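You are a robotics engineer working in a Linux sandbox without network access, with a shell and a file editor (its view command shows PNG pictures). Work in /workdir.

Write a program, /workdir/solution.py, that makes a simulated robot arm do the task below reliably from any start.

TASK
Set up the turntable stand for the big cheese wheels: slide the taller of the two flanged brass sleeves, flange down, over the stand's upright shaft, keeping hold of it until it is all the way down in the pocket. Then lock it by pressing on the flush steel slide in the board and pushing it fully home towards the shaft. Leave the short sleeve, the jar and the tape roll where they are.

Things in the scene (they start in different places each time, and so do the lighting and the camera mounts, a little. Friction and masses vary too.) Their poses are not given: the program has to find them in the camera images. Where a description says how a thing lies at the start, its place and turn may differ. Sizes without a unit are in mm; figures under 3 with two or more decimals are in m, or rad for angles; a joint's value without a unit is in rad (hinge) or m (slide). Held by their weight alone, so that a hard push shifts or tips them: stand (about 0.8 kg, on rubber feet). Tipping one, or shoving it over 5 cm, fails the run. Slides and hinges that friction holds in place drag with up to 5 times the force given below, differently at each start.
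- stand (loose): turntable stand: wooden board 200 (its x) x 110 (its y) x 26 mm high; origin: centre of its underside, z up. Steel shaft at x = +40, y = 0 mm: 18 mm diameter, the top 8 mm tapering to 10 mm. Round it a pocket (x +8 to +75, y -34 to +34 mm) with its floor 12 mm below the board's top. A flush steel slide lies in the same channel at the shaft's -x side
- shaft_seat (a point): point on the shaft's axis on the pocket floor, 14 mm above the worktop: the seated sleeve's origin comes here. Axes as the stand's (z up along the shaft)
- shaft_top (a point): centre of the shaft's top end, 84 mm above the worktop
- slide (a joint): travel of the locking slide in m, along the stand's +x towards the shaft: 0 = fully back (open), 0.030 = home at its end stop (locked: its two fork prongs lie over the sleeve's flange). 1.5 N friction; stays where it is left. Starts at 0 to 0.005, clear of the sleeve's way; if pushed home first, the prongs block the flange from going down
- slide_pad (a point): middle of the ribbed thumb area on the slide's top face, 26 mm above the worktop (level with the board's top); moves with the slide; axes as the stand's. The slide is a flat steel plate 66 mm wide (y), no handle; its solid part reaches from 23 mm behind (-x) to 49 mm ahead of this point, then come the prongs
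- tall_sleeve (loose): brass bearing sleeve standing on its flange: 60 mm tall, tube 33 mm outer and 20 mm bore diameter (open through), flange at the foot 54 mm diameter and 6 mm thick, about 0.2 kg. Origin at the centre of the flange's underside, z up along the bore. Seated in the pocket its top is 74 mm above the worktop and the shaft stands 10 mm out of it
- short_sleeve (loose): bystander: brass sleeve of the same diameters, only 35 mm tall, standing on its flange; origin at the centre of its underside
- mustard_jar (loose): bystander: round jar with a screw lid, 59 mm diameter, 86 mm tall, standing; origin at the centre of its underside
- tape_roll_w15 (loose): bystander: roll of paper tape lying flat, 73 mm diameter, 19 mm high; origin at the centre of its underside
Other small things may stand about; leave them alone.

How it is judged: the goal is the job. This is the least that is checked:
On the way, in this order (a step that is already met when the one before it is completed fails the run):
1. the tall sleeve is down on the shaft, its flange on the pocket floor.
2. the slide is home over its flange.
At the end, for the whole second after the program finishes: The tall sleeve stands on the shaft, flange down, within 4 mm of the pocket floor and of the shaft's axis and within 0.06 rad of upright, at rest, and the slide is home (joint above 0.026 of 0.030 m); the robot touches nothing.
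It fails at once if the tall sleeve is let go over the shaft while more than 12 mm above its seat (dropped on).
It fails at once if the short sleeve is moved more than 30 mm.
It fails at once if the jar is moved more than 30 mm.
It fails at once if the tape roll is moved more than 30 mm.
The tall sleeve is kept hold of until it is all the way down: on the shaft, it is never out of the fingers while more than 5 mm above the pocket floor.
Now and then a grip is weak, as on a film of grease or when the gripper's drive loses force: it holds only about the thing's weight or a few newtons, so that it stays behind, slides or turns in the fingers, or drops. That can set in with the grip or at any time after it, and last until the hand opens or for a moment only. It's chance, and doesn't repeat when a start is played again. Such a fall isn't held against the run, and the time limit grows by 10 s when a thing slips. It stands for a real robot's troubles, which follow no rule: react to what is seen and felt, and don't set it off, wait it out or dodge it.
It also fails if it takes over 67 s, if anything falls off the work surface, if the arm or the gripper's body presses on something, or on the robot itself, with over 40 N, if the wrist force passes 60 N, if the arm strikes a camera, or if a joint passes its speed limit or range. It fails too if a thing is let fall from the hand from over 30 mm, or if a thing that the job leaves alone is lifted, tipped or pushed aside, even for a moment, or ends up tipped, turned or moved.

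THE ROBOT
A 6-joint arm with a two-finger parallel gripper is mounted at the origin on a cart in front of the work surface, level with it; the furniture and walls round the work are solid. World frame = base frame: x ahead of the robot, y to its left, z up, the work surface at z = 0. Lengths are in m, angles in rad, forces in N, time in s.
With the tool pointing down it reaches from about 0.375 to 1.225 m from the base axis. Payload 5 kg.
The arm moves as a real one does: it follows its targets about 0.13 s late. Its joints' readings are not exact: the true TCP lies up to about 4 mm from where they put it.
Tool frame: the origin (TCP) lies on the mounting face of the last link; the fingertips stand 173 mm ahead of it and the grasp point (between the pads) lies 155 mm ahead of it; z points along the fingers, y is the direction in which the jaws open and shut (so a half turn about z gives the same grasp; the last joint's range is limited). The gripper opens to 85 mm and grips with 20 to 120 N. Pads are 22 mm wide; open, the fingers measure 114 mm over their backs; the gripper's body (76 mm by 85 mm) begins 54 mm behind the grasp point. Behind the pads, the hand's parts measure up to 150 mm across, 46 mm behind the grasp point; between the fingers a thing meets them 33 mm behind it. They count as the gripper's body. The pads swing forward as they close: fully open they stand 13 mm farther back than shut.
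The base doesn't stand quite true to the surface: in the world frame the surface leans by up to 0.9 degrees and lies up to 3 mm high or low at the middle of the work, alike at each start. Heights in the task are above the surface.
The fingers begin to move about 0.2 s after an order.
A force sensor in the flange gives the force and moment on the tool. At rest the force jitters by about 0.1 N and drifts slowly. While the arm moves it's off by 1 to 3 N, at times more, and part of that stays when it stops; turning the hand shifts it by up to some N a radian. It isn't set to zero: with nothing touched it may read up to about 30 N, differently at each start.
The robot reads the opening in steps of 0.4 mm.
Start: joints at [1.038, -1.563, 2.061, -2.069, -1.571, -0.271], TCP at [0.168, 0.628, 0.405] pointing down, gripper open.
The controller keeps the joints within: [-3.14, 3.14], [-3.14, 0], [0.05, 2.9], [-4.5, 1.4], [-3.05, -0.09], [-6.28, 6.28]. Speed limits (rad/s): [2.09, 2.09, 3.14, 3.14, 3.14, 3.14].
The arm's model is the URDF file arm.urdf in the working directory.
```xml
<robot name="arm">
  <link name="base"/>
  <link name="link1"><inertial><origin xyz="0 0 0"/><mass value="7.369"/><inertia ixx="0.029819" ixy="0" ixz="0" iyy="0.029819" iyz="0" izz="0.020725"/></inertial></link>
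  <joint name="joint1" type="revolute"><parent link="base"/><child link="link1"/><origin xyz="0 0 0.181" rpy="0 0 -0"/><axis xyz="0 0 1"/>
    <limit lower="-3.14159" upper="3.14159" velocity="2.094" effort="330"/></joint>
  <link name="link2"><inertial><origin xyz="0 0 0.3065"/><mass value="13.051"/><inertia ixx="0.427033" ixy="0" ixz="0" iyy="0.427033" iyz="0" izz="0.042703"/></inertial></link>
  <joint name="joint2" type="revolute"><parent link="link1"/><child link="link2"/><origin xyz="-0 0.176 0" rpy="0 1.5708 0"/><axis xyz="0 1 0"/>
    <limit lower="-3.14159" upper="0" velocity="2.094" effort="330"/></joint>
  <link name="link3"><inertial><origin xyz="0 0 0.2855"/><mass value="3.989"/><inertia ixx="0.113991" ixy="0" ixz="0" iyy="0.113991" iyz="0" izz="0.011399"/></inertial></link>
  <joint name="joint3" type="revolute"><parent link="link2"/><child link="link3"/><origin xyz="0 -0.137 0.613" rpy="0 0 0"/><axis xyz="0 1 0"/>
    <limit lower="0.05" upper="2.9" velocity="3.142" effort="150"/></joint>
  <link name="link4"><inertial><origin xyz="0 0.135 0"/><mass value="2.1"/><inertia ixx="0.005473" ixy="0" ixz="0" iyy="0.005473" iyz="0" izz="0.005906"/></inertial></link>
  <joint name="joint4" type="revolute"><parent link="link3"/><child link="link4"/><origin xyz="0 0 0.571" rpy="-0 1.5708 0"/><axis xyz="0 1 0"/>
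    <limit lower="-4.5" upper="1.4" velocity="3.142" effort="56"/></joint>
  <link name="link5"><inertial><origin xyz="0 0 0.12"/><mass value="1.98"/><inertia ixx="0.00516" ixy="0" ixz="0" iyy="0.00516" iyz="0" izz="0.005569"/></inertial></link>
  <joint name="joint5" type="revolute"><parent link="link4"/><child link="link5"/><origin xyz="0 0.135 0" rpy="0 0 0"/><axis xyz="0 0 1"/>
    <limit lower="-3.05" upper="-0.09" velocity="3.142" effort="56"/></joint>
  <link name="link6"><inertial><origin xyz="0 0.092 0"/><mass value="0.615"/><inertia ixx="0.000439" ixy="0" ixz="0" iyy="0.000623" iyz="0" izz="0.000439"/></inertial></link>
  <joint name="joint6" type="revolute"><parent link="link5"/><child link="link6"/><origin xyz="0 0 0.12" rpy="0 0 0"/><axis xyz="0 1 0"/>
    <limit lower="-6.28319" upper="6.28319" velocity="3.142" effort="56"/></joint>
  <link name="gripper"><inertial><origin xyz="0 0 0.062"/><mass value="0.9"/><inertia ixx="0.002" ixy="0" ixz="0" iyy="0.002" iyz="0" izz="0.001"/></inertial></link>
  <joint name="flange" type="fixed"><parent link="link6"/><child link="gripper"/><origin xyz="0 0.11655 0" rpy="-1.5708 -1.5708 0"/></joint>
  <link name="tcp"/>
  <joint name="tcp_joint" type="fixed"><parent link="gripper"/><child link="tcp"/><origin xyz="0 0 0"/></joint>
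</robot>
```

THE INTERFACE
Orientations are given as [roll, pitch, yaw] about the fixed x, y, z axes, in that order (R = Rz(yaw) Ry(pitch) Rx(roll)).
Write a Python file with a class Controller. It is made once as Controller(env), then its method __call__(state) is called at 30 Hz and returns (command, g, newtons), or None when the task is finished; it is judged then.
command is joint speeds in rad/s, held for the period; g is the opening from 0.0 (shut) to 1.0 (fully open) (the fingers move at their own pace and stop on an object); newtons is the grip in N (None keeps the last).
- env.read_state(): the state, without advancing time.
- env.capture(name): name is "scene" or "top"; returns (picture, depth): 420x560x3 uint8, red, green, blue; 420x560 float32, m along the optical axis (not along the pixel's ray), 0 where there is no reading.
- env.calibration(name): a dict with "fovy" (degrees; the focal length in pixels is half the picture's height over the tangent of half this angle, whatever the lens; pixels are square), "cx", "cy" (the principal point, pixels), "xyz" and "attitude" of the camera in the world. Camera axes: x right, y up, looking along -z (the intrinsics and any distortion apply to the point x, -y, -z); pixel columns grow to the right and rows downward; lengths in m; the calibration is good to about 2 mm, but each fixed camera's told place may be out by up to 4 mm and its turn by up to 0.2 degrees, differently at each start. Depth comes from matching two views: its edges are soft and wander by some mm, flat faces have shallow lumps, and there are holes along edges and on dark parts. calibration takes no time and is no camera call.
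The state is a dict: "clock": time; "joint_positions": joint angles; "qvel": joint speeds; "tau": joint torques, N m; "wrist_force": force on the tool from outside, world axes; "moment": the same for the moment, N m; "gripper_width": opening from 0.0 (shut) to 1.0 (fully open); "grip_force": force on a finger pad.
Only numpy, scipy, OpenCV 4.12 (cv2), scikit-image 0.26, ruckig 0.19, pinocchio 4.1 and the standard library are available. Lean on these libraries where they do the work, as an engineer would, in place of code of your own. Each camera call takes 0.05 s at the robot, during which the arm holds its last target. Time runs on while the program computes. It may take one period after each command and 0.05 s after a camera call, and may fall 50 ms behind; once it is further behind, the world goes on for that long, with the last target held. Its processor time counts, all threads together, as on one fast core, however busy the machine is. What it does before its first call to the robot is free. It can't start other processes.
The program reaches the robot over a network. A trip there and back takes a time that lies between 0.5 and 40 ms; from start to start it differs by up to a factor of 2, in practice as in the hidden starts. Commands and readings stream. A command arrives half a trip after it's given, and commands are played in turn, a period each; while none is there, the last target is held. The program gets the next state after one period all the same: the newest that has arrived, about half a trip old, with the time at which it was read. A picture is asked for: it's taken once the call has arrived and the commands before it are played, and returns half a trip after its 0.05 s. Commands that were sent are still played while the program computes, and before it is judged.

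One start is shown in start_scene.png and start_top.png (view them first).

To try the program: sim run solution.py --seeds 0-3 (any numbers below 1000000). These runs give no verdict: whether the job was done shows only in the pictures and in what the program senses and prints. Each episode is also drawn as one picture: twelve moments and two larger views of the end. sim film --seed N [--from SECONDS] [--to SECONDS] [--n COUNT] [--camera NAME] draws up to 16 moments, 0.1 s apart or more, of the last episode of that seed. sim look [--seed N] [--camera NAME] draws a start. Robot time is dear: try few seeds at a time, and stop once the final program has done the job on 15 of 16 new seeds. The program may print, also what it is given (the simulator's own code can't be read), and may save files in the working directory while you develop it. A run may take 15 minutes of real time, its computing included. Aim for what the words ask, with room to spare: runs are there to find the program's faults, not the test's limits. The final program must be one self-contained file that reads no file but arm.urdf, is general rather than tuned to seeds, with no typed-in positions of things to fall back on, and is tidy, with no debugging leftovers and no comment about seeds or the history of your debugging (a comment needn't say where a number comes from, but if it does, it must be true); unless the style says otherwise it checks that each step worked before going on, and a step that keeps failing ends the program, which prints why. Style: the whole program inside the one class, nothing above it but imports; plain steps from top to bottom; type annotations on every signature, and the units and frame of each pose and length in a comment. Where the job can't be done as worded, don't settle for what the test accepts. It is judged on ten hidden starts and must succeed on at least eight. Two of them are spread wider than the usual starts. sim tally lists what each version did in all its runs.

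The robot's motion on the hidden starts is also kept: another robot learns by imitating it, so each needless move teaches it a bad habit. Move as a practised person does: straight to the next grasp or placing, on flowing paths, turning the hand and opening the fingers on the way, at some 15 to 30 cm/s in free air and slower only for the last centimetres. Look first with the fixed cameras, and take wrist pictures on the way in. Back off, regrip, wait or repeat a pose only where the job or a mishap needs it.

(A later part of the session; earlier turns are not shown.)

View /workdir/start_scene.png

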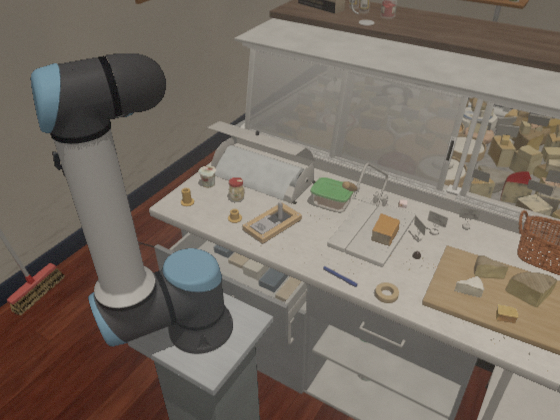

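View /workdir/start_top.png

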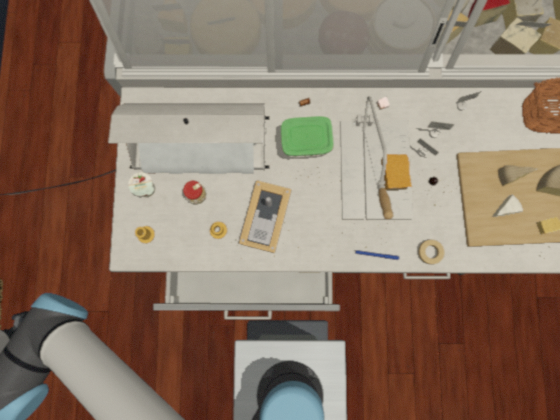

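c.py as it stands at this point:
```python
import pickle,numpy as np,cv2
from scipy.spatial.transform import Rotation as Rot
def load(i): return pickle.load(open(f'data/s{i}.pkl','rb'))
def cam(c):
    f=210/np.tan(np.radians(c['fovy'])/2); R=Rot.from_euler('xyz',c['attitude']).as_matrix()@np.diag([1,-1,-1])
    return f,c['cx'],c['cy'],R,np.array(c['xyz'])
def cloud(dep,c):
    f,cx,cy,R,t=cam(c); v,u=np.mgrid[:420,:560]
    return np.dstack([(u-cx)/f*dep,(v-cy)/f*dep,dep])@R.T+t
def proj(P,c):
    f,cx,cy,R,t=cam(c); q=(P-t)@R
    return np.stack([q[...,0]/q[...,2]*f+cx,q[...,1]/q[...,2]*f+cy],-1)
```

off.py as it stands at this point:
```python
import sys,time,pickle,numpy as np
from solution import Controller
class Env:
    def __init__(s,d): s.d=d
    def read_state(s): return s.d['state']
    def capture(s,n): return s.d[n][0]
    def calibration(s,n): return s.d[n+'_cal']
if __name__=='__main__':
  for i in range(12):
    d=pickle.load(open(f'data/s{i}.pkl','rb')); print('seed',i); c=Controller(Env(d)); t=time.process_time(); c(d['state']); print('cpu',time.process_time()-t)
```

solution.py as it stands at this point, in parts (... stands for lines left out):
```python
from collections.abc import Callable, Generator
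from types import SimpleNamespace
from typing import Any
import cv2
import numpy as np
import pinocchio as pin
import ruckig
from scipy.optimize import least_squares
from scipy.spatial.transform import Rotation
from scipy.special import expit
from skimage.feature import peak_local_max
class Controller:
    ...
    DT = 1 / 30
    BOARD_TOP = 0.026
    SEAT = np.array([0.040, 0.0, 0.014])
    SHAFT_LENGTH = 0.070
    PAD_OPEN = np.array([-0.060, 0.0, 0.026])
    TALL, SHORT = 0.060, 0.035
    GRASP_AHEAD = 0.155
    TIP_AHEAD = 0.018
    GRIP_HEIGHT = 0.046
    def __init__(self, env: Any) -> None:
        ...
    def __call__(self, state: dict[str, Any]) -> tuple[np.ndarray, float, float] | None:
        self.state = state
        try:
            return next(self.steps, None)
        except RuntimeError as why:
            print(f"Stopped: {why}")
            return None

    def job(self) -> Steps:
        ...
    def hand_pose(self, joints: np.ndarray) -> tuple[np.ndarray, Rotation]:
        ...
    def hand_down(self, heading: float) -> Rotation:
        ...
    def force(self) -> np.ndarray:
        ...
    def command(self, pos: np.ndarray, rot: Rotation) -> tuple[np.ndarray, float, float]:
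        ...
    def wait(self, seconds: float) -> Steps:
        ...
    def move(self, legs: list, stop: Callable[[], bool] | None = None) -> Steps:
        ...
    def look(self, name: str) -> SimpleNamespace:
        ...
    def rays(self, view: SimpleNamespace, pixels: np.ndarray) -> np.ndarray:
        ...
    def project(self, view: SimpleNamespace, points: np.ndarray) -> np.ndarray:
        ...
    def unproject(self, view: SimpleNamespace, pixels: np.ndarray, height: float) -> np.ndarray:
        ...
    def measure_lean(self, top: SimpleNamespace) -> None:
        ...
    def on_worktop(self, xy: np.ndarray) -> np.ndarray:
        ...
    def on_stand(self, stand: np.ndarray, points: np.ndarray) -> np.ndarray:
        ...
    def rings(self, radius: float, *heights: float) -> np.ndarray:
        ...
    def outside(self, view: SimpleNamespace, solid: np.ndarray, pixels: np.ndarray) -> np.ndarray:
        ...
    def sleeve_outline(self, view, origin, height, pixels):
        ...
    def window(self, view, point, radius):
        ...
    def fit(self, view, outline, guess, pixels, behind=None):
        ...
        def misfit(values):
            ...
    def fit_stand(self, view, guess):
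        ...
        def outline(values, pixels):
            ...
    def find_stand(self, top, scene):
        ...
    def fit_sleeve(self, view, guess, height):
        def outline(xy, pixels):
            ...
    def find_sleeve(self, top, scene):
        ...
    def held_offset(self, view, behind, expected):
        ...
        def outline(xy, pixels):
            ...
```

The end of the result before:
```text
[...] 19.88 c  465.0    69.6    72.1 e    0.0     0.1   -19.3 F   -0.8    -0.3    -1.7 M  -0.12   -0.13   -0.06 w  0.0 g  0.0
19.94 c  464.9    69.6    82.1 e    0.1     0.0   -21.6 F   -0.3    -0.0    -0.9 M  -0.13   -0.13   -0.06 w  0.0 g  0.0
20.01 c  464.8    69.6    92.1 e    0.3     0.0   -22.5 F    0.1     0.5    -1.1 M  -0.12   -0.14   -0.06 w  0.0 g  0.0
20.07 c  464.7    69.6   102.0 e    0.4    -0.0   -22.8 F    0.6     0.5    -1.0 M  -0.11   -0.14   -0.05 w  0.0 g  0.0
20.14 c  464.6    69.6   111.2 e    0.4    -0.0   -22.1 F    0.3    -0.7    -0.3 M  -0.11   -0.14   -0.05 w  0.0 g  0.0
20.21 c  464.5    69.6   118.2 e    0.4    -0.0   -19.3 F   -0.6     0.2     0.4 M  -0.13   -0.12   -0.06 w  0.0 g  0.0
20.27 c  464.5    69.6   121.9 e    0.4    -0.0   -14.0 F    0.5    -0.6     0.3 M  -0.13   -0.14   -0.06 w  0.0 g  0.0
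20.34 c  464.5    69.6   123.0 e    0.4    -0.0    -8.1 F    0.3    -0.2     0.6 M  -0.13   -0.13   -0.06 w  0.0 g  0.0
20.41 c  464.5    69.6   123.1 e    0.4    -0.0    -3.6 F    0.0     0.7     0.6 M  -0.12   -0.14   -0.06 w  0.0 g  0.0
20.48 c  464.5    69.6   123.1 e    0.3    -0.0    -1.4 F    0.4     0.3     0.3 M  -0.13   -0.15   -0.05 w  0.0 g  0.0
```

```bash
cd /workdir; cat > sh.py <<'E'
import pickle,sys,numpy as np,cv2
from c import proj
rows=[]
for f in sys.argv[1:]:
    L=pickle.load(open(f,'rb')); r=[]
    for n,k,(im,dep),cal in L['pics']:
        if n!='scene': continue
        u,v=proj(np.array([.53,.0,.06]),cal).astype(int)
        r.append(cv2.resize(im[v-50:v+40,u-50:u+40,::-1],None,fx=5,fy=5,interpolation=cv2.INTER_CUBIC))
    r=(r[-4:]+[r[0]*0]*4)[:4]; rows.append(np.hstack(r))
cv2.imwrite('a.png',np.vstack(rows))
E
python3 sh.py logs/*.pkl
```

View /workdir/a.png

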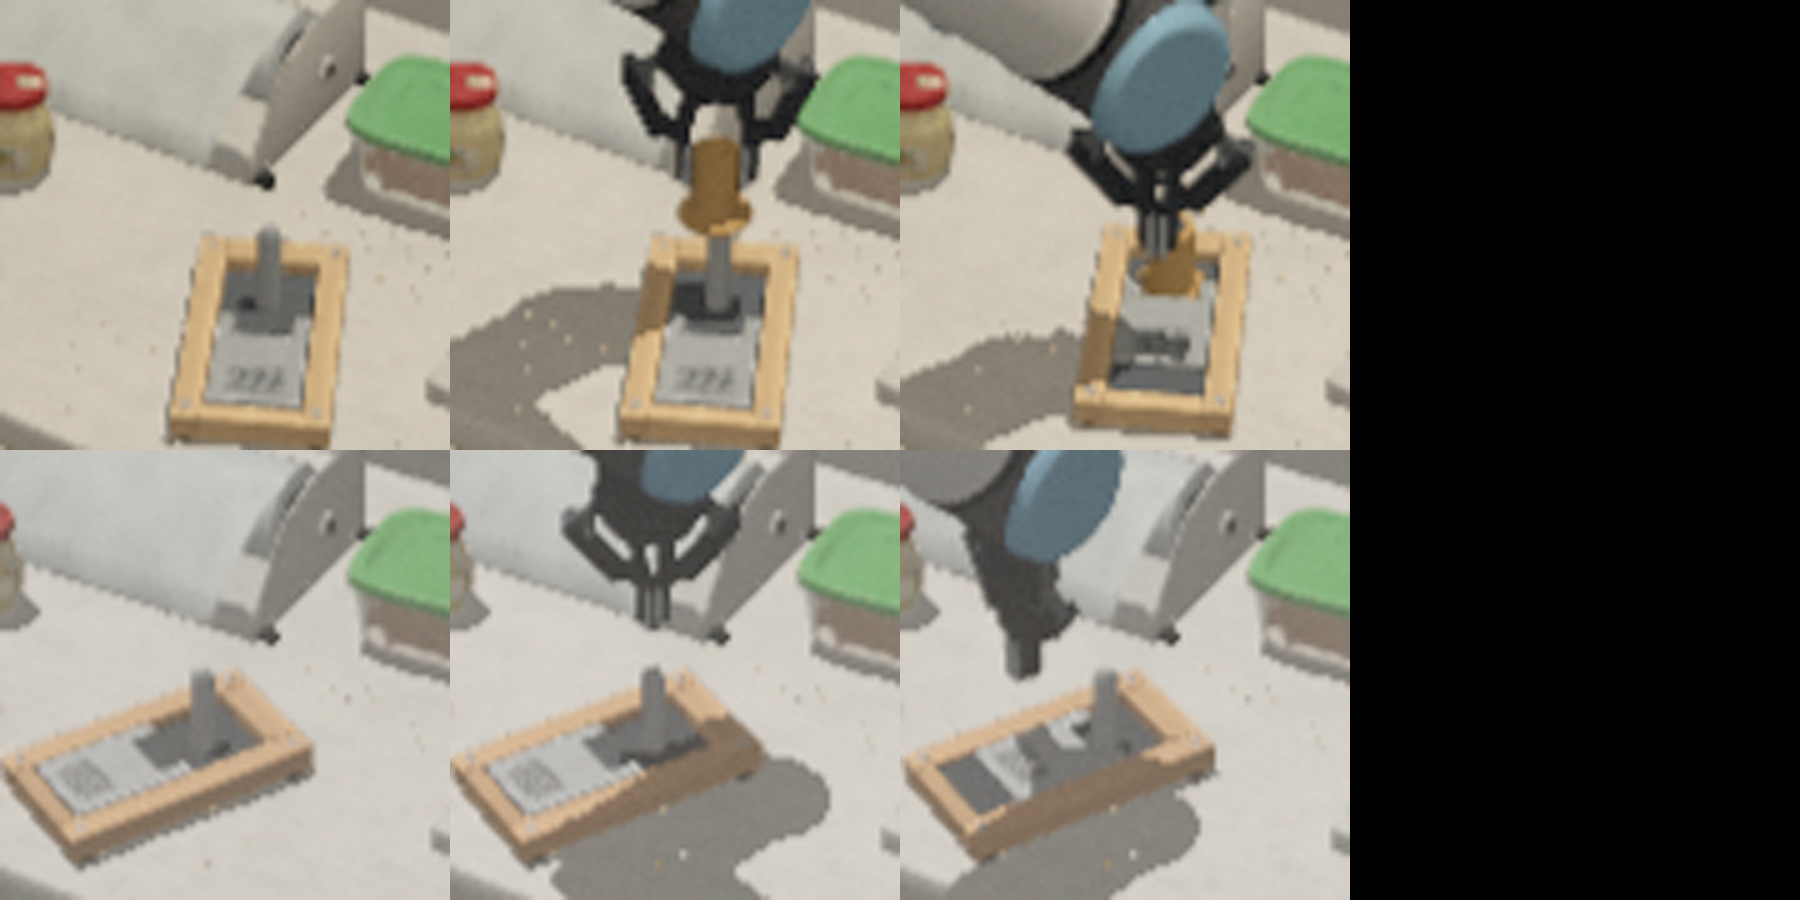

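```bash
cd /workdir; cat > solution.py <<'E'
from collections.abc import Callable, Generator
from types import SimpleNamespace
from typing import Any

import cv2
import numpy as np
import pinocchio as pin
import ruckig
from scipy.optimize import least_squares
from scipy.spatial import KDTree
from scipy.special import expit
from skimage.feature import peak_local_max


class Controller:
    """Threads the tall sleeve onto the stand's shaft and locks it with the slide.

    Lengths are in m, angles in rad, forces in N and times in s. Points, directions and
    3x3 rotations are in the world frame unless a comment says otherwise. The hand's
    position is that of its grasp point. Heights are measured along the worktop's normal.
    """

    Command = tuple[np.ndarray, float, float]  # joint speeds (rad/s), opening (0 to 1), grip (N)
    Steps = Generator[Command, None, Any]
    Leg = tuple[np.ndarray, np.ndarray, float, float]  # goal (m, world), rotation (world), speed (m/s), blend (m)
    Outline = Callable[[SimpleNamespace, np.ndarray, np.ndarray], np.ndarray]

    DT = 1 / 30  # s
    TRIES = 4

    # The stand: m, in its own frame (origin under its middle, x towards the shaft, z up).
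    BOARD_TOP = 0.026
    SEAT = np.array([0.040, 0.0, 0.014])
    SHAFT_LENGTH = 0.070
    THUMB_PAD = np.array([-0.060, 0.0, 0.026])  # with the slide fully open
    SLIDE_REAR, SLIDE_FRONT = -0.083, -0.011  # x of the ends of its solid part, fully open
    SLIDE_HOME = 0.030

    # The sleeves: m, along the bore from the flange's underside.
    TALL, SHORT = 0.060, 0.035
    GRIP_HEIGHT = 0.046
    # Heights of the held sleeve's flange: m, above the worktop and above the shaft's top.
    CARRY_HEIGHT, HOVER_HEIGHT = 0.115, 0.022

    # The hand: m, in the tool frame.
    GRASP_AHEAD = 0.155  # TCP to grasp point
    TIP_AHEAD = 0.018  # grasp point to the shut fingertips
    FULL_OPENING, READY_OPENING = 0.085, 0.065
    GRIP = 25.0  # N; light, so that a blocked sleeve slips before the wrist is overloaded

    FAST, STEADY, CREEP = 0.28, 0.16, 0.006  # m/s

    def __init__(self, env: Any) -> None:
        cv2.setNumThreads(1)
        self.env = env
        self.model = pin.buildModelFromUrdf("arm.urdf")
        self.data = self.model.createData()
        self.tcp = self.model.getFrameId("tcp")
        self.state = env.read_state()
        self.joints = np.array(self.state["joint_positions"], dtype=float)  # rad, as commanded
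        self.pos, self.rot = self.hand_pose(self.joints)  # m, world, as commanded
        self.out_of_view = self.pos  # m, world: the start, where the arm hides nothing
        self.opening = self.FULL_OPENING  # m
        self.force_zero = np.zeros(3)  # N, world
        self.camera_shift = {"top": np.zeros(3), "scene": np.zeros(3)}  # m, world
        self.steps = self.job()

    def __call__(self, state: dict[str, Any]) -> Command | None:
        self.state = state
        try:
            return next(self.steps, None)
        except RuntimeError as why:
            print(f"Stopped: {why}")
            return None

    # ------------------------------------------------------------------ the job

    def job(self) -> Steps:
        self.survey()

        for _ in range(self.TRIES):
            if (yield from self.pick()) and (yield from self.carry()) and (yield from self.thread()):
                break
            yield from self.recover()
            if np.linalg.norm(self.sleeve - self.seat) < 0.005:
                break
        else:
            raise RuntimeError("the sleeve would not go down on the shaft")
        yield from self.let_go()

        for press in (22.0, 30.0, 34.0):  # N
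            if (yield from self.lock(press)):
                return
        raise RuntimeError("the slide would not go home")

    def survey(self) -> None:
        """Finds the worktop, the stand, its slide and the tall sleeve with the fixed cameras."""
        top, scene = self.look("top"), self.look("scene")
        self.measure_lean(top)
        in_top = self.find_stand(top)
        in_scene = self.fit_stand(scene, in_top)
        self.set_stand(0.6 * in_top + 0.4 * in_scene)

        # Shift both cameras to agree on the stand, which takes out their relative error.
        for view, seen in ((top, in_top), (scene, in_scene)):
            self.camera_shift[view.name] = self.on_worktop(self.stand[:2]) - self.on_worktop(seen[:2])
            view.origin += self.camera_shift[view.name]
            view.points += self.camera_shift[view.name]

        self.slide = np.clip(self.slide_travel(top, self.SLIDE_FRONT, -1), 0, self.SLIDE_HOME)  # m
        found = self.find_standing_sleeve(top, scene)
        if found is None:
            raise RuntimeError("the tall sleeve is not to be seen")
        self.sleeve, self.bore = found, self.up  # its origin (m, world) and its axis (world)
        self.first_place = found  # m, world

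        # The scene without the sleeve: what shows behind it later, and what the hand must avoid.
        self.backdrop = {}
        for view in (top, scene):
            pixels = self.window(view, found + 0.03 * self.up, 0.05)
            cols, rows = pixels[self.sleeve_outline(view, found, self.up, self.TALL, pixels) < 3].T
            view.yellow[rows, cols], view.points[rows, cols] = 0, np.nan
            self.backdrop[view.name] = view.yellow
        points = top.points.reshape(-1, 3)
        self.obstacles = points[(self.height(points) > 0.018) & (self.height(points) < 0.2)]  # m, world

    def pick(self) -> Steps:
        """Grips the sleeve's tube from above. Returns whether the grip is firm."""
        grasp = self.sleeve + self.GRIP_HEIGHT * self.bore  # m, world
        rot = self.clearest_grasp(grasp)
        self.opening = self.READY_OPENING
        legs = [(grasp, rot, self.STEADY, 0.0)]
        if np.linalg.norm((grasp - self.pos)[:2]) > 0.012:
            legs.insert(0, (grasp + 0.085 * self.bore, rot, self.FAST, 0.06))
            if self.height(self.pos) < 0.12:
                legs.insert(0, (self.raised(self.pos, 0.13), self.rot, self.STEADY, 0.02))
        yield from self.move(legs)
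        self.opening = 0.0
        yield from self.wait(1.2, until=self.firm)
        return self.firm()

    def carry(self) -> Steps:
        """Takes the sleeve to just above the shaft. Returns whether it is still held firmly."""
        level = self.CARRY_HEIGHT + self.GRIP_HEIGHT  # m above the worktop
        hover = self.seat + (self.SHAFT_LENGTH + self.HOVER_HEIGHT + self.GRIP_HEIGHT) * self.up  # m, world
        rot = self.hand_down(self.sight_heading)
        arrived = yield from self.move([(self.raised(self.pos, level), self.rot, 0.22, 0.06),
                                        (self.raised(hover, level), rot, self.FAST, 0.03),
                                        (hover, rot, self.STEADY, 0.0)], abort=self.slipping)
        yield from self.settle()
        return arrived and self.firm()

    def thread(self) -> Steps:
        """Lines the bore up with the shaft and lowers the sleeve. Returns whether it is seated."""
        tip = self.seat + self.SHAFT_LENGTH * self.up  # m, world
        offset = self.sleeve_offset(tip + self.HOVER_HEIGHT * self.up)  # m, world
        print("hover", offset)
        if offset is None or abs(offset @ self.sight) > 0.009:
            return False  # it has slid or turned in the fingers
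        # Along the line of sight a shift looks like a change of height, so it is only partly trusted.
        offset -= 0.4 * (offset @ self.sight) * self.sight
        self.tare()
        yield from self.move([(self.pos - offset - (self.HOVER_HEIGHT - 0.005) * self.up, self.rot, 0.08, 0.0)])

        for _ in range(3):
            felt = yield from self.lower()
            left = (self.pos - self.seat) @ self.up - self.GRIP_HEIGHT  # m above the seat
            print("lowered", felt, left, self.state["clock"])
            if felt and abs(left) < 0.004:
                return True
            yield from self.settle()
            if not self.holding():
                return False
            if left < self.SHAFT_LENGTH - 0.012:
                offset = self.sleeve_offset(self.seat)
                return offset is not None and np.linalg.norm(offset) < 0.005
            # The flange stands on the shaft's top, which fixes its height for another picture.
            offset = self.sleeve_offset(tip)
            if offset is None:
                return False
            clear = self.pos + 0.005 * self.up  # m, world
            yield from self.move([(clear, self.rot, 0.05, 0.001), (clear - offset, self.rot, 0.05, 0.0)])
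        return False

    def lower(self) -> Steps:
        """Lowers the sleeve down the shaft, giving way sideways. Returns whether it met a stop."""
        speed = 0.0  # m/s
        while self.holding():
            left = (self.pos - self.seat) @ self.up - self.GRIP_HEIGHT  # m above the seat
            load = self.force() @ self.up  # N
            if load > (7.0 if left < 0.004 else 14.0):
                yield self.ease_off(self.up)
                return True
            if left < -0.007:
                break
            # Slow where the flange may meet the shaft's top, its taper or the pocket floor.
            wanted = np.interp(left, [0.002, 0.009, 0.052, 0.061, 0.067], [self.CREEP, 0.05, 0.05, 0.016, 0.011])
            wanted = min(wanted, np.interp(load, [2.5, 4.0, 9.0], [0.05, 0.01, 0.002]))
            speed = min(wanted, speed + 0.3 * self.DT)
            side = self.force() - load * self.up  # N, world
            size = np.linalg.norm(side) + 1e-9
            give = side / size * np.interp(size, [2.0, 6.0], [0.0, 0.006])  # m/s, world
            yield self.command(self.pos + (give - speed * self.up) * self.DT, self.rot)
        return False

    def let_go(self) -> Steps:
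        self.opening = self.READY_OPENING
        yield from self.wait(1.0, until=self.opened)
        if not self.opened():
            raise RuntimeError("the fingers would not open")

    def lock(self, press: float) -> Steps:
        """Presses on the slide with shut fingertips and pushes it. Returns whether it is home."""
        ahead = self.stand_axes[:, 0]  # world
        rot = self.hand_down(self.stand[2])
        pad = self.on_stand(self.THUMB_PAD + [self.slide, 0, 0]) + self.TIP_AHEAD * self.up  # m, world
        legs = [(self.raised(pad, 0.105), rot, 0.22, 0.04), (pad + 0.005 * self.up, rot, self.STEADY, 0.0)]
        if self.height(self.pos) < 0.10:
            legs.insert(0, (self.raised(self.pos, 0.11), self.rot, self.STEADY, 0.02))
        for command in self.move(legs):
            if self.height(self.pos) > 0.10:
                self.opening = 0.0
            yield command

        self.tare()
        while self.force() @ self.up < 5.0:
            if (self.pos - pad) @ self.up < -0.010:
                raise RuntimeError("the fingertips did not meet the slide")
            yield self.command(self.pos - self.CREEP * self.DT * self.up, rot)
        print("touch", (self.pos - pad) @ self.up, self.state["clock"], self.slide)

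        start, way, drags, speed, stopped = self.pos, self.SLIDE_HOME - self.slide, [], 0.0, False
        for _ in range(round(6.0 / self.DT)):
            gone = (self.pos - start) @ ahead  # m
            load, drag = self.force() @ self.up, -self.force() @ ahead  # N
            stopped = drag > (np.median(drags) + 3.5 if len(drags) > 8 else 22.0)
            if stopped or gone > way + 0.005:
                break
            if gone > 0.005:
                drags.append(drag)
            if speed > 0 or load > 0.8 * press:
                speed = min(speed + 0.15 * self.DT, np.interp(way - gone, [0.001, 0.005], [self.CREEP, 0.03]))
            rise = np.clip((load - press) * 0.0001, -0.003, 0.003)  # m/s
            yield self.command(self.pos + (speed * ahead + rise * self.up) * self.DT, rot)
        yield self.ease_off(ahead)
        print("pushed", stopped, gone, way, np.median(drags), self.state["clock"])
        yield from self.move([(self.pos + 0.07 * self.up, rot, self.STEADY, 0.0)])

        yield from self.settle()
        scene = self.look("scene")
        old = self.stand
        self.set_stand(self.fit_stand(scene, self.stand))
        self.slide = self.slide_travel(scene, self.SLIDE_REAR, 1)
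        print("seen", self.slide, self.stand - old)
        return (stopped and gone > way - 0.002) or self.slide > self.SLIDE_HOME - 0.002

    # ------------------------------------------------------------------ mishaps

    def recover(self) -> Steps:
        """After a slip or a miss: frees the hand and finds the sleeve again."""
        print("recover", self.state["clock"], self.pos, self.state["grip_force"], self.holding())
        if self.holding():
            yield from self.put_down()
        yield from self.let_go()
        offset = self.sleeve_offset(self.sleeve)
        print("glance", offset)
        if offset is not None:
            self.sleeve, self.bore = self.sleeve + offset, self.up
            return

        yield from self.move([(self.raised(self.pos, 0.2), self.rot, self.FAST, 0.06),
                              (self.out_of_view, self.rot, self.FAST, 0.0)])
        top, scene = self.look("top"), self.look("scene")
        found = self.find_standing_sleeve(top, scene)
        if found is None:
            raise RuntimeError("the sleeve is lost")
        self.sleeve, self.bore = found, self.up

    def put_down(self) -> Steps:
        """Stands the held sleeve on the nearest free spot between the hand and its first place."""
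        spots = np.linspace(self.on_worktop(self.pos[:2]), self.first_place, 30)  # m, world
        free = KDTree(self.obstacles[:, :2]).query(spots[:, :2])[0] > 0.06
        self.sleeve = spots[np.argmax(free) if free.any() else -1]
        level = self.height(self.pos)  # m above the worktop
        legs = []
        if np.linalg.norm((self.sleeve - self.pos)[:2]) > 0.03:
            level = self.CARRY_HEIGHT + self.GRIP_HEIGHT
            legs = [(self.raised(self.pos, level), self.rot, self.STEADY, 0.005),
                    (self.raised(self.sleeve, level), self.rot, self.FAST, 0.02)]
        # The sleeve may hang low in the fingers, so the last stretch is felt for.
        legs.append((self.raised(self.sleeve, min(level, self.GRIP_HEIGHT + 0.025)), self.rot, self.STEADY, 0.0))
        self.tare()
        yield from self.move(legs, abort=self.emptied)
        while self.holding() and self.height(self.pos) > self.GRIP_HEIGHT - 0.001:
            if self.force() @ self.up > 8.0:
                yield self.ease_off(self.up)
                return
            yield self.command(self.pos - 0.025 * self.DT * self.up, self.rot)

    # ------------------------------------------------------------------ sensing

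    def gap(self) -> float:
        """The distance between the pads, m."""
        return self.state["gripper_width"] * self.FULL_OPENING

    def holding(self) -> bool:
        return 0.028 < self.gap() < 0.040

    def emptied(self) -> bool:
        return not self.holding()

    def firm(self) -> bool:
        return self.holding() and self.state["grip_force"] > 0.6 * self.GRIP

    def slipping(self) -> bool:
        return not self.firm()

    def opened(self) -> bool:
        return self.gap() > 0.045

    def tare(self) -> None:
        self.force_zero = np.array(self.state["wrist_force"])

    def force(self) -> np.ndarray:
        """The force on the hand since the last tare: N, world."""
        return self.state["wrist_force"] - self.force_zero

    # ------------------------------------------------------------------ moving

    def hand_pose(self, joints: np.ndarray) -> tuple[np.ndarray, np.ndarray]:
        """The grasp point (m, world) and the tool's rotation (world) at these joint angles."""
        pin.framesForwardKinematics(self.model, self.data, np.asarray(joints))
        tcp = self.data.oMf[self.tcp]
        return tcp.translation + self.GRASP_AHEAD * tcp.rotation[:, 2], tcp.rotation.copy()

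    def hand_down(self, heading: float) -> np.ndarray:
        """The nearer rotation (world) that points the fingers down, with the jaws across the heading."""
        rot = self.lean @ pin.rpy.rpyToMatrix(np.pi, 0.0, heading)
        return rot if rot[:, 0] @ self.rot[:, 0] > 0 else rot * [-1, -1, 1]

    def clearest_grasp(self, grasp: np.ndarray) -> np.ndarray:
        """The rotation (world) for a grasp (m, world): side-on to the scene camera if there is room."""
        near = self.obstacles[np.linalg.norm(self.obstacles - grasp, axis=1) < 0.16] - grasp
        best, best_score = self.rot, -np.inf
        for turn in np.radians(np.arange(-90, 90, 10)):
            rot = self.tilt(self.bore) @ self.lean.T @ self.hand_down(self.sight_heading + turn)
            x, y, z = (near @ rot).T  # m, tool axes, from the grasp point
            half_x = np.interp(-z, [0.0, 0.04, 0.054], [0.012, 0.02, 0.04])
            half_y = np.interp(-z, [0.0, 0.04], [0.048, 0.072])
            room = np.max([np.abs(x) - half_x, np.abs(y) - half_y, z - self.TIP_AHEAD], axis=0)
            score = np.min(room, initial=0.018) - 0.003 * abs(turn)
            if score > best_score:
                best, best_score = rot, score
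        return best

    def command(self, pos: np.ndarray, rot: np.ndarray) -> Command:
        """The command that takes the hand to this pose (m, world) in one period."""
        goal = pin.SE3(rot, pos - self.GRASP_AHEAD * rot[:, 2])
        joints = self.joints.copy()
        for _ in range(3):
            jacobian = pin.computeFrameJacobian(self.model, self.data, joints, self.tcp)
            pin.framesForwardKinematics(self.model, self.data, joints)
            joints += np.linalg.solve(jacobian, pin.log6(self.data.oMf[self.tcp].actInv(goal)).vector)
        speeds = (joints - self.joints) / self.DT
        speeds /= max(1.0, np.max(np.abs(speeds) / (0.8 * self.model.velocityLimit)))
        self.joints = self.joints + speeds * self.DT
        self.pos, self.rot = pos, rot
        return speeds, self.opening / self.FULL_OPENING, self.GRIP

    def ease_off(self, direction: np.ndarray) -> Command:
        """Pulls the target back to the lagging arm along a direction (world), so a contact stops growing."""
        lag = (self.hand_pose(self.state["joint_positions"])[0] - self.pos) @ direction  # m
        return self.command(self.pos + np.clip(lag, -0.003, 0.003) * direction, self.rot)

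    def wait(self, seconds: float, until: Callable[[], bool]) -> Steps:
        for _ in range(round(seconds / self.DT)):
            if until():
                return
            yield self.command(self.pos, self.rot)

    def settle(self) -> Steps:
        """Lets the arm catch up with its target."""
        def caught_up() -> bool:
            return np.linalg.norm(self.hand_pose(self.state["joint_positions"])[0] - self.pos) < 0.0015
        yield from self.wait(0.4, until=caught_up)

    def move(self, legs: list[Leg], abort: Callable[[], bool] | None = None) -> Steps:
        """Runs straight legs, each starting its forerunner's blend early so that corners are rounded.

        Brakes along the path once abort() is true. Returns whether it went all the way.
        """
        pos, rot, begin, plans = self.pos, self.rot, 0.0, []
        for goal, turned, speed, blend in legs:
            shift, turn = goal - pos, pin.log3(turned @ rot.T)  # m and rad, world
            length = max(np.linalg.norm(shift), 0.14 * np.linalg.norm(turn), 1e-6)  # m
            request, profile = ruckig.InputParameter(1), ruckig.Trajectory(1)
            request.target_position = [length]
            request.max_velocity, request.max_acceleration, request.max_jerk = [speed], [0.9], [6.0]
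            ruckig.Ruckig(1).calculate(request, profile)
            times = np.linspace(0, profile.duration, 200)
            shares = np.array([profile.at_time(t)[0][0] for t in times]) / length
            plans.append((begin + times, shares, shift, turn))
            begin += np.interp(1 - blend / length, shares, times)
            pos, rot = goal, turned

        start_pos, start_rot, end = self.pos, self.rot, max(plan[0][-1] for plan in plans)
        now, pace = 0.0, 1.0
        while now < end and pace > 0:
            if pace < 1 or (abort is not None and abort()):
                pace -= 0.125
            now += pace * self.DT
            pos, rot = start_pos, start_rot
            for times, shares, shift, turn in plans:
                share = np.interp(now, times, shares)
                pos, rot = pos + share * shift, pin.exp3(share * turn) @ rot
            yield self.command(pos, rot)
        return pace == 1

    # ------------------------------------------------------------------ geometry

    def measure_lean(self, top: SimpleNamespace) -> None:
        """Fits the worktop's slope. Depth is too biased to give its height, which is taken as z = 0."""
        points = top.points[top.worktop][::5]  # m, world
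        terms = np.c_[points[:, :2], np.ones(len(points))]
        flat = np.ones(len(points), bool)
        for band in (0.012, 0.008, 0.007, 0.007, 0.007):  # m
            plane = np.linalg.lstsq(terms[flat], points[flat, 2], rcond=None)[0]
            flat = np.abs(terms @ plane - points[:, 2]) < band
        self.lean = pin.exp3(np.array([plane[1], -plane[0], 0.0]))  # the worktop's axes, world
        self.up = self.lean[:, 2]
        self.middle = np.r_[points[flat, :2].mean(axis=0), 0]  # m, world

    def height(self, points: np.ndarray) -> np.ndarray:
        """How far points (m, world) are above the worktop, m."""
        return (points - self.middle) @ self.up

    def raised(self, point: np.ndarray, height: float) -> np.ndarray:
        """The point (m, world) moved up or down to a height above the worktop (m)."""
        return point + (height - self.height(point)) * self.up

    def on_worktop(self, xy: np.ndarray) -> np.ndarray:
        """The worktop's point (m, world) at this x and y (m, world)."""
        return np.r_[xy, (self.middle[:2] - xy) @ self.up[:2]]

    def tilt(self, axis: np.ndarray) -> np.ndarray:
        """The least rotation (world) that turns z onto the axis (world)."""
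        return pin.Quaternion.FromTwoVectors(np.array([0.0, 0.0, 1.0]), axis).matrix()

    def set_stand(self, pose: np.ndarray) -> None:
        """Takes this pose (x, y in m and yaw in rad, world) as the stand's."""
        self.stand = pose
        self.stand_axes = self.lean @ pin.rpy.rpyToMatrix(0.0, 0.0, pose[2])  # world
        self.seat = self.on_stand(self.SEAT)  # m, world
        east, north = self.seat[:2] - self.env.calibration("scene")["xyz"][:2]
        self.sight_heading = np.arctan2(north, east)  # rad, world: from the scene camera to the shaft
        self.sight = self.lean @ [np.cos(self.sight_heading), np.sin(self.sight_heading), 0]  # world

    def on_stand(self, points: np.ndarray, pose: np.ndarray | None = None) -> np.ndarray:
        """Points of the stand (m, its frame) in the world (m), at its known pose or at this one."""
        pose = self.stand if pose is None else pose
        return self.on_worktop(pose[:2]) + points @ (self.lean @ pin.rpy.rpyToMatrix(0.0, 0.0, pose[2])).T

    # ------------------------------------------------------------------ cameras

    def look(self, name: str) -> SimpleNamespace:
        """Takes a picture, with its point cloud and its colours relative to the worktop's."""
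        picture, depth = self.env.capture(name)
        told = self.env.calibration(name)
        view = SimpleNamespace(
            name=name,
            focal=depth.shape[0] / 2 / np.tan(np.radians(told["fovy"]) / 2),  # pixels
            centre=np.array([told["cx"], told["cy"]]),  # pixels
            origin=told["xyz"] + self.camera_shift[name],  # m, world
            axes=pin.rpy.rpyToMatrix(np.array(told["attitude"])) * [1, -1, -1])  # right, down, ahead; world
        rows, cols = np.indices(depth.shape)
        local = np.dstack([cols - view.centre[0], rows - view.centre[1], np.full(depth.shape, view.focal)])
        local *= np.where(depth > 0, depth / view.focal, np.nan)[..., None]  # m, camera
        view.points = cv2.transform(local, np.c_[view.axes, view.origin])  # m, world
        x, y, z = cv2.split(view.points)
        view.worktop = (np.abs(z) < 0.02) & (x > 0.3) & (x < 0.9) & (np.abs(y) < 0.6)
        colour = picture.astype(np.float32) + 4
        red, green, blue = cv2.split(colour / np.median(colour[view.worktop][::5], axis=0))
        view.bright = np.maximum(red, green)
        # Being a ratio, this picks out brass and wood in light and in shadow alike.
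        view.yellow = np.maximum((np.minimum(red, green) - blue - 0.2 * np.abs(red - green)) / view.bright, 0)
        return view

    def project(self, view: SimpleNamespace, points: np.ndarray) -> np.ndarray:
        """The pixels (column, row) of points (m, world)."""
        local = (points - view.origin) @ view.axes
        return local[..., :2] / local[..., 2:] * view.focal + view.centre

    def unproject(self, view: SimpleNamespace, pixels: np.ndarray, height: float) -> np.ndarray:
        """The points (m, world) that these pixels show at a height above the worktop (m)."""
        rays = np.c_[(pixels - view.centre) / view.focal, np.ones(len(pixels))] @ view.axes.T
        return view.origin + rays * ((height - self.height(view.origin)) / (rays @ self.up))[:, None]

    def window(self, view: SimpleNamespace, point: np.ndarray, radius: float) -> np.ndarray:
        """The pixels of a square that takes in a ball (m, world)."""
        reach = int(radius * view.focal / np.linalg.norm(point - view.origin)) + 4
        pixels = np.mgrid[-reach:reach + 1, -reach:reach + 1].reshape(2, -1).T + self.project(view, point).astype(int)
        return pixels[np.all((pixels >= 0) & (pixels < view.yellow.shape[::-1]), axis=1)]

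    def outside(self, view: SimpleNamespace, solid: np.ndarray, pixels: np.ndarray) -> np.ndarray:
        """Signed distances (pixels) from the outline of a convex solid, given by its corners (m, world)."""
        corners = self.project(view, solid)
        corners = corners[cv2.convexHull(corners.astype(np.float32), returnPoints=False)[:, 0]]
        normals = np.diff(corners, axis=0, append=corners[:1])[:, ::-1] * [1, -1]
        normals /= np.hypot(*normals.T)[:, None]
        return (normals @ pixels.T - np.sum(normals * corners, axis=1)[:, None]).max(axis=0)

    def sleeve_outline(self, view: SimpleNamespace, origin: np.ndarray, bore: np.ndarray, length: float,
                       pixels: np.ndarray) -> np.ndarray:
        """Signed distances (pixels) from the outline of a sleeve with this origin (m, world) and axis."""
        turn = np.arange(20) * np.pi / 10
        ring = np.c_[np.cos(turn), np.sin(turn)] @ self.tilt(bore)[:, :2].T  # world
        flange, tube, foot, head = (
            self.outside(view, np.vstack([origin + radius * ring + along * bore for along in ends]), pixels)
            for radius, ends in ((0.027, (0, 0.006)), (0.0165, (0, length)), (0.01, (0,)), (0.01, (length,))))
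        return np.maximum(np.minimum(flange, tube), -np.maximum(foot, head))

    def fit(self, views: list[SimpleNamespace], outline: Outline, guess: np.ndarray, middle: np.ndarray,
            radius: float, on_backdrop: bool = False) -> tuple[np.ndarray, float]:
        """Fits an outline's parameters to the yellow within a ball (m, world).

        Each view adds two parameters: the thing's yellowness, and how far blur swells it (pixels).
        Returns the outline's parameters and the mean misfit as a share of the yellowness.
        """
        samples, start = [], list(guess)
        for view in views:
            pixels = self.window(view, middle, radius)
            pixels = pixels[np.abs(outline(view, guess, pixels)) < 4]
            cols, rows = pixels.T
            behind = self.backdrop[view.name][rows, cols] if on_backdrop else 0.0
            samples.append((view, pixels.astype(float), view.yellow[rows, cols], behind))
            start += [np.percentile(view.yellow[rows, cols], 90), 0.3]

        def misfit(values: np.ndarray) -> np.ndarray:
            parts = []
            for (view, pixels, seen, behind), (tone, swell) in zip(samples, values[len(guess):].reshape(-1, 2)):
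                cover = expit(-(outline(view, values[:len(guess)], pixels) + swell) / 0.4)
                parts.append(cover * tone + (1 - cover) * behind - seen)
            return np.concatenate(parts)

        result = least_squares(misfit, start, x_scale="jac", loss="soft_l1", f_scale=0.05, ftol=2e-3, max_nfev=12)
        tone = result.x[len(guess)::2].mean()
        return result.x[:len(guess)], np.mean(np.abs(result.fun)) / tone if tone > 0.08 else np.inf

    # ------------------------------------------------------------------ finding things

    def fit_stand(self, view: SimpleNamespace, guess: np.ndarray) -> np.ndarray:
        """The stand's pose (x, y in m and yaw in rad, world), refined on the board's outline."""
        board = np.array([[x, y, z] for x in (-0.1, 0.1) for y in (-0.055, 0.055) for z in (0, self.BOARD_TOP)])

        def outline(view: SimpleNamespace, pose: np.ndarray, pixels: np.ndarray) -> np.ndarray:
            return self.outside(view, self.on_stand(board, pose), pixels)

        pose, error = self.fit([view], outline, guess, self.on_worktop(guess[:2]), 0.13)
        print("stand", view.name, pose, error)
        if error > 0.25:
            raise RuntimeError(f"the stand is not clearly seen by the {view.name} camera")
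        return pose

    def find_stand(self, top: SimpleNamespace) -> np.ndarray:
        """The stand's pose (x, y in m and yaw in rad, world), from its wooden rim."""
        poses, errors = [], []
        for contour in cv2.findContours(np.uint8(top.yellow > 0.08), cv2.RETR_LIST, cv2.CHAIN_APPROX_NONE)[0]:
            if len(contour) > 80:
                rim = self.unproject(top, contour[:, 0], self.BOARD_TOP)[:, :2].astype(np.float32)  # m, world
                centre, size, degrees = cv2.minAreaRect(rim)
                filled = cv2.contourArea(rim) / max(size[0] * size[1], 1e-9)
                poses.append(np.r_[centre, np.radians(degrees + 90 * (size[0] < size[1]))])
                # Either the board's edge or its channel's will do; both sizes in m.
                errors.append(np.abs(np.sort(size) - [[0.110, 0.200], [0.070, 0.161]]).sum(axis=1).min()
                              + 0.1 * (1 - filled))
        if min(errors, default=np.inf) > 0.04:
            raise RuntimeError("the stand is not to be seen")
        pose = self.fit_stand(top, poses[np.argmin(errors)])

        # The shaft is at the end with the dark pocket; the slide's end is bright.
        pocket = np.array([[x, y, self.BOARD_TOP] for x in (0.03, 0.045, 0.06) for y in (-0.024, 0.024)])
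        ahead, behind = (self.brightness(top, self.on_stand(pocket * [end, 1, 1], pose)).mean() for end in (1, -1))
        return pose + [0, 0, np.pi * (ahead > behind)]

    def brightness(self, view: SimpleNamespace, points: np.ndarray) -> np.ndarray:
        """The picture's brightness at points (m, world), relative to the worktop's."""
        return cv2.remap(view.bright, np.float32(self.project(view, points)).reshape(len(points), -1, 2), None,
                         cv2.INTER_LINEAR)

    def slide_travel(self, view: SimpleNamespace, end: float, sign: int) -> float:
        """The slide's travel (m) from one end of it (m, stand x), where brightness rises (1) or falls (-1)."""
        travels = np.arange(-0.008, 0.040, 0.0005)  # m
        across = np.linspace(-1, 1, 15) * (0.026 if sign > 0 else 0.014)  # m, stand y
        grid = np.array([[[end + travel, y, self.BOARD_TOP] for y in across] for travel in travels])
        profile = np.log(self.brightness(view, self.on_stand(grid)))
        edge = np.median(sign * (profile[12:] - profile[:-12]), axis=1)
        weights = np.maximum(edge - 0.7 * edge.max(), 1e-9)
        return float(np.average(travels[6:-6], weights=weights))

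    def fit_standing(self, view: SimpleNamespace, guess: np.ndarray, length: float,
                     on_backdrop: bool = False) -> tuple[np.ndarray, float]:
        """Shifts an upright sleeve (m, world) level with the worktop to fit; returns it and the misfit."""
        def outline(view: SimpleNamespace, shift: np.ndarray, pixels: np.ndarray) -> np.ndarray:
            return self.sleeve_outline(view, guess + self.lean[:, :2] @ shift, self.up, length, pixels)

        shift, error = self.fit([view], outline, np.zeros(2), guess + length / 2 * self.up, 0.045, on_backdrop)
        return guess + self.lean[:, :2] @ shift, error

    def find_standing_sleeve(self, top: SimpleNamespace, scene: SimpleNamespace) -> np.ndarray | None:
        """The origin (m, world) of the tall sleeve, if it stands on the worktop."""
        radius = np.hypot(*np.mgrid[-16:17, -16:17]) * top.origin[2] / top.focal  # m
        disc, around = radius < 0.027, (radius > 0.031) & (radius < 0.040)
        roundness = cv2.filter2D(top.yellow, -1, disc / disc.sum() - around / around.sum())
        for row, col in peak_local_max(roundness, min_distance=8, threshold_abs=0.12, num_peaks=5):
            guess = self.raised(self.unproject(top, np.array([[col, row]]), 0.01)[0], 0.0)
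            in_top, top_error = self.fit_standing(top, guess, self.TALL)
            in_scene, as_tall = self.fit_standing(scene, in_top, self.TALL)
            as_short = self.fit_standing(scene, in_top, self.SHORT)[1]
            print("cand", in_top.round(3), (in_scene - in_top).round(4), np.round([top_error, as_tall, as_short], 3))
            if top_error < 0.15 and as_tall < min(as_short, 0.15) and np.linalg.norm(in_scene - in_top) < 0.01:
                return 0.6 * in_top + 0.4 * in_scene
        return None

    def sleeve_offset(self, expected: np.ndarray) -> np.ndarray | None:
        """How far (m, world) the upright tall sleeve is beside a place (m, world); None if not seen there."""
        origin, error = self.fit_standing(self.look("scene"), expected, self.TALL, on_backdrop=True)
        print("offset", ((origin - expected) * 1e3).round(1), "along", round((origin - expected) @ self.sight * 1e3, 1), error)
        return origin - expected if error < 0.11 and np.linalg.norm(origin - expected) < 0.016 else None
E
cat > off.py <<'E'
import sys,time,pickle,numpy as np
from solution import Controller
class Env:
    def __init__(s,d): s.d=d
    def read_state(s): return s.d['state']
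    def capture(s,n): return s.d[n][0]
    def calibration(s,n): return s.d[n+'_cal']
if __name__=='__main__':
  for i in range(12):
    d=pickle.load(open(f'data/s{i}.pkl','rb')); print('seed',i); c=Controller(Env(d)); t=time.process_time(); c(d['state']); t=time.process_time()-t
    r=c.clearest_grasp(c.sleeve+[0,0,.046])
    print('cpu %.2f slide %.1f'%(t,c.slide*1e3),'yaw',np.degrees(c.stand[2]).round(),'head',np.degrees(np.arctan2(r[1,0],r[0,0])).round())
E
python3 off.py
```

```text
seed 0
stand top [ 0.49552938 -0.02346775  0.45069188] 0.0423453514394662
stand scene [ 0.50243774 -0.02569219  0.4456264 ] 0.07492011254258293
cand [ 0.468  0.306 -0.   ] [-0.0021 -0.0002 -0.    ] [0.031 0.036 0.132]
cpu 0.65 slide 2.8 yaw 26.0 head 30.0
seed 1
stand top [0.48862254 0.0574348  2.65553327] 0.047657537224465515
stand scene [0.48719584 0.05839805 5.78888212] 0.07937433980491726
cand [ 0.497  0.429 -0.   ] [-0.001  -0.0002 -0.    ] [0.027 0.047 0.146]
cpu 0.46 slide 1.2 yaw 332.0 head 32.0
seed 2
stand top [0.52395428 0.04621866 2.73150129] 0.05536833037699768
stand scene [0.52148981 0.05303051 5.86896029] 0.07954723333581666
cand [ 0.44   0.426 -0.   ] [-0.0018 -0.0019 -0.    ] [0.047 0.034 0.13 ]
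cpu 0.45 slide 3.2 yaw 336.0 head 31.0
seed 3
stand top [ 0.53447857 -0.07223624  0.08312306] 0.04535347654764266
stand scene [ 0.53588438 -0.06826933  0.08448255] 0.06085125011691691
cand [ 0.46   0.422 -0.002] [-0.0016 -0.0021 -0.    ] [0.029 0.038 0.132]
cpu 0.44 slide 5.3 yaw 5.0 head 27.0
seed 4
stand top [ 0.53275832 -0.04907776  2.92385812] 0.06004551054125153
stand scene [ 0.53527628 -0.04722201  6.06760065] 0.05829800701365464
cand [ 0.434  0.226 -0.002] [-0.0028 -0.0006 -0.    ] [0.03  0.045 0.15 ]
cpu 0.46 slide 1.9 yaw 348.0 head 27.0
seed 5
stand top [ 0.50515181 -0.01374119  2.72003182] 0.052065754737656574
stand scene [ 0.5075693  -0.01130526  5.86042554] 0.0779102407138403
cand [ 0.472  0.482 -0.001] [-0.0049  0.0006 -0.0001] [0.034 0.09  0.175]
cpu 0.50 slide 5.2 yaw 336.0 head 29.0
seed 6
stand top [0.51757414 0.08239615 3.01855592] 0.05486153722048718
stand scene [0.52331945 0.08925877 6.15699056] 0.08328621727338038
cand [ 0.492  0.391 -0.001] [-0.0032 -0.0016 -0.0001] [0.095 0.126 0.038]
cand [ 0.469  0.273 -0.001] [-0.0028 -0.0017 -0.    ] [0.077 0.044 0.15 ]
cpu 0.63 slide 1.4 yaw 353.0 head 32.0
seed 7
stand top [0.51646516 0.0207527  2.8685831 ] 0.04121719237209296
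stand scene [0.51367174 0.01999263 5.99865556] 0.0643211868048965
cand [ 0.462  0.469 -0.   ] [-0.0003 -0.0006 -0.    ] [0.033 0.088 0.168]
cpu 0.45 slide 1.5 yaw 344.0 head 140.0
seed 8
stand top [ 0.54437614 -0.03389689  0.28798812] 0.04709487989523607
stand scene [ 0.55498525 -0.03062516  0.28824854] 0.08620573106426876
cand [ 0.452  0.216 -0.001] [-0.0031 -0.0014 -0.    ] [0.043 0.06  0.168]
cpu 0.50 slide 1.6 yaw 17.0 head 28.0
seed 9
stand top [0.52318041 0.03770597 0.27587266] 0.053516063188197203
stand scene [0.52278436 0.04342814 0.27440511] 0.06778292513819546
cand [ 0.522  0.278 -0.001] [-0.0013  0.0022 -0.    ] [0.033 0.088 0.139]
cpu 0.48 slide 5.2 yaw 16.0 head 81.0
seed 10
stand top [ 0.50047631 -0.00346468  2.79027985] 0.05113179898975157
stand scene [ 5.07531492e-01 -6.32042725e-04  5.92323461e+00] 0.07733176457196449
cand [ 0.403  0.412 -0.001] [-0.0018  0.0009 -0.    ] [0.033 0.039 0.138]
cpu 0.41 slide 4.2 yaw 340.0 head 29.0
seed 11
stand top [ 0.53820564 -0.00556341  2.66996712] 0.055218517662439875
stand scene [ 5.37736105e-01 -5.30155900e-03  5.80732521e+00] 0.07393965498046005
cand [ 0.528  0.193 -0.   ] [-0.003  -0.0022 -0.    ] [0.036 0.034 0.134]
cpu 0.47 slide 2.4 yaw 333.0 head 28.0
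```

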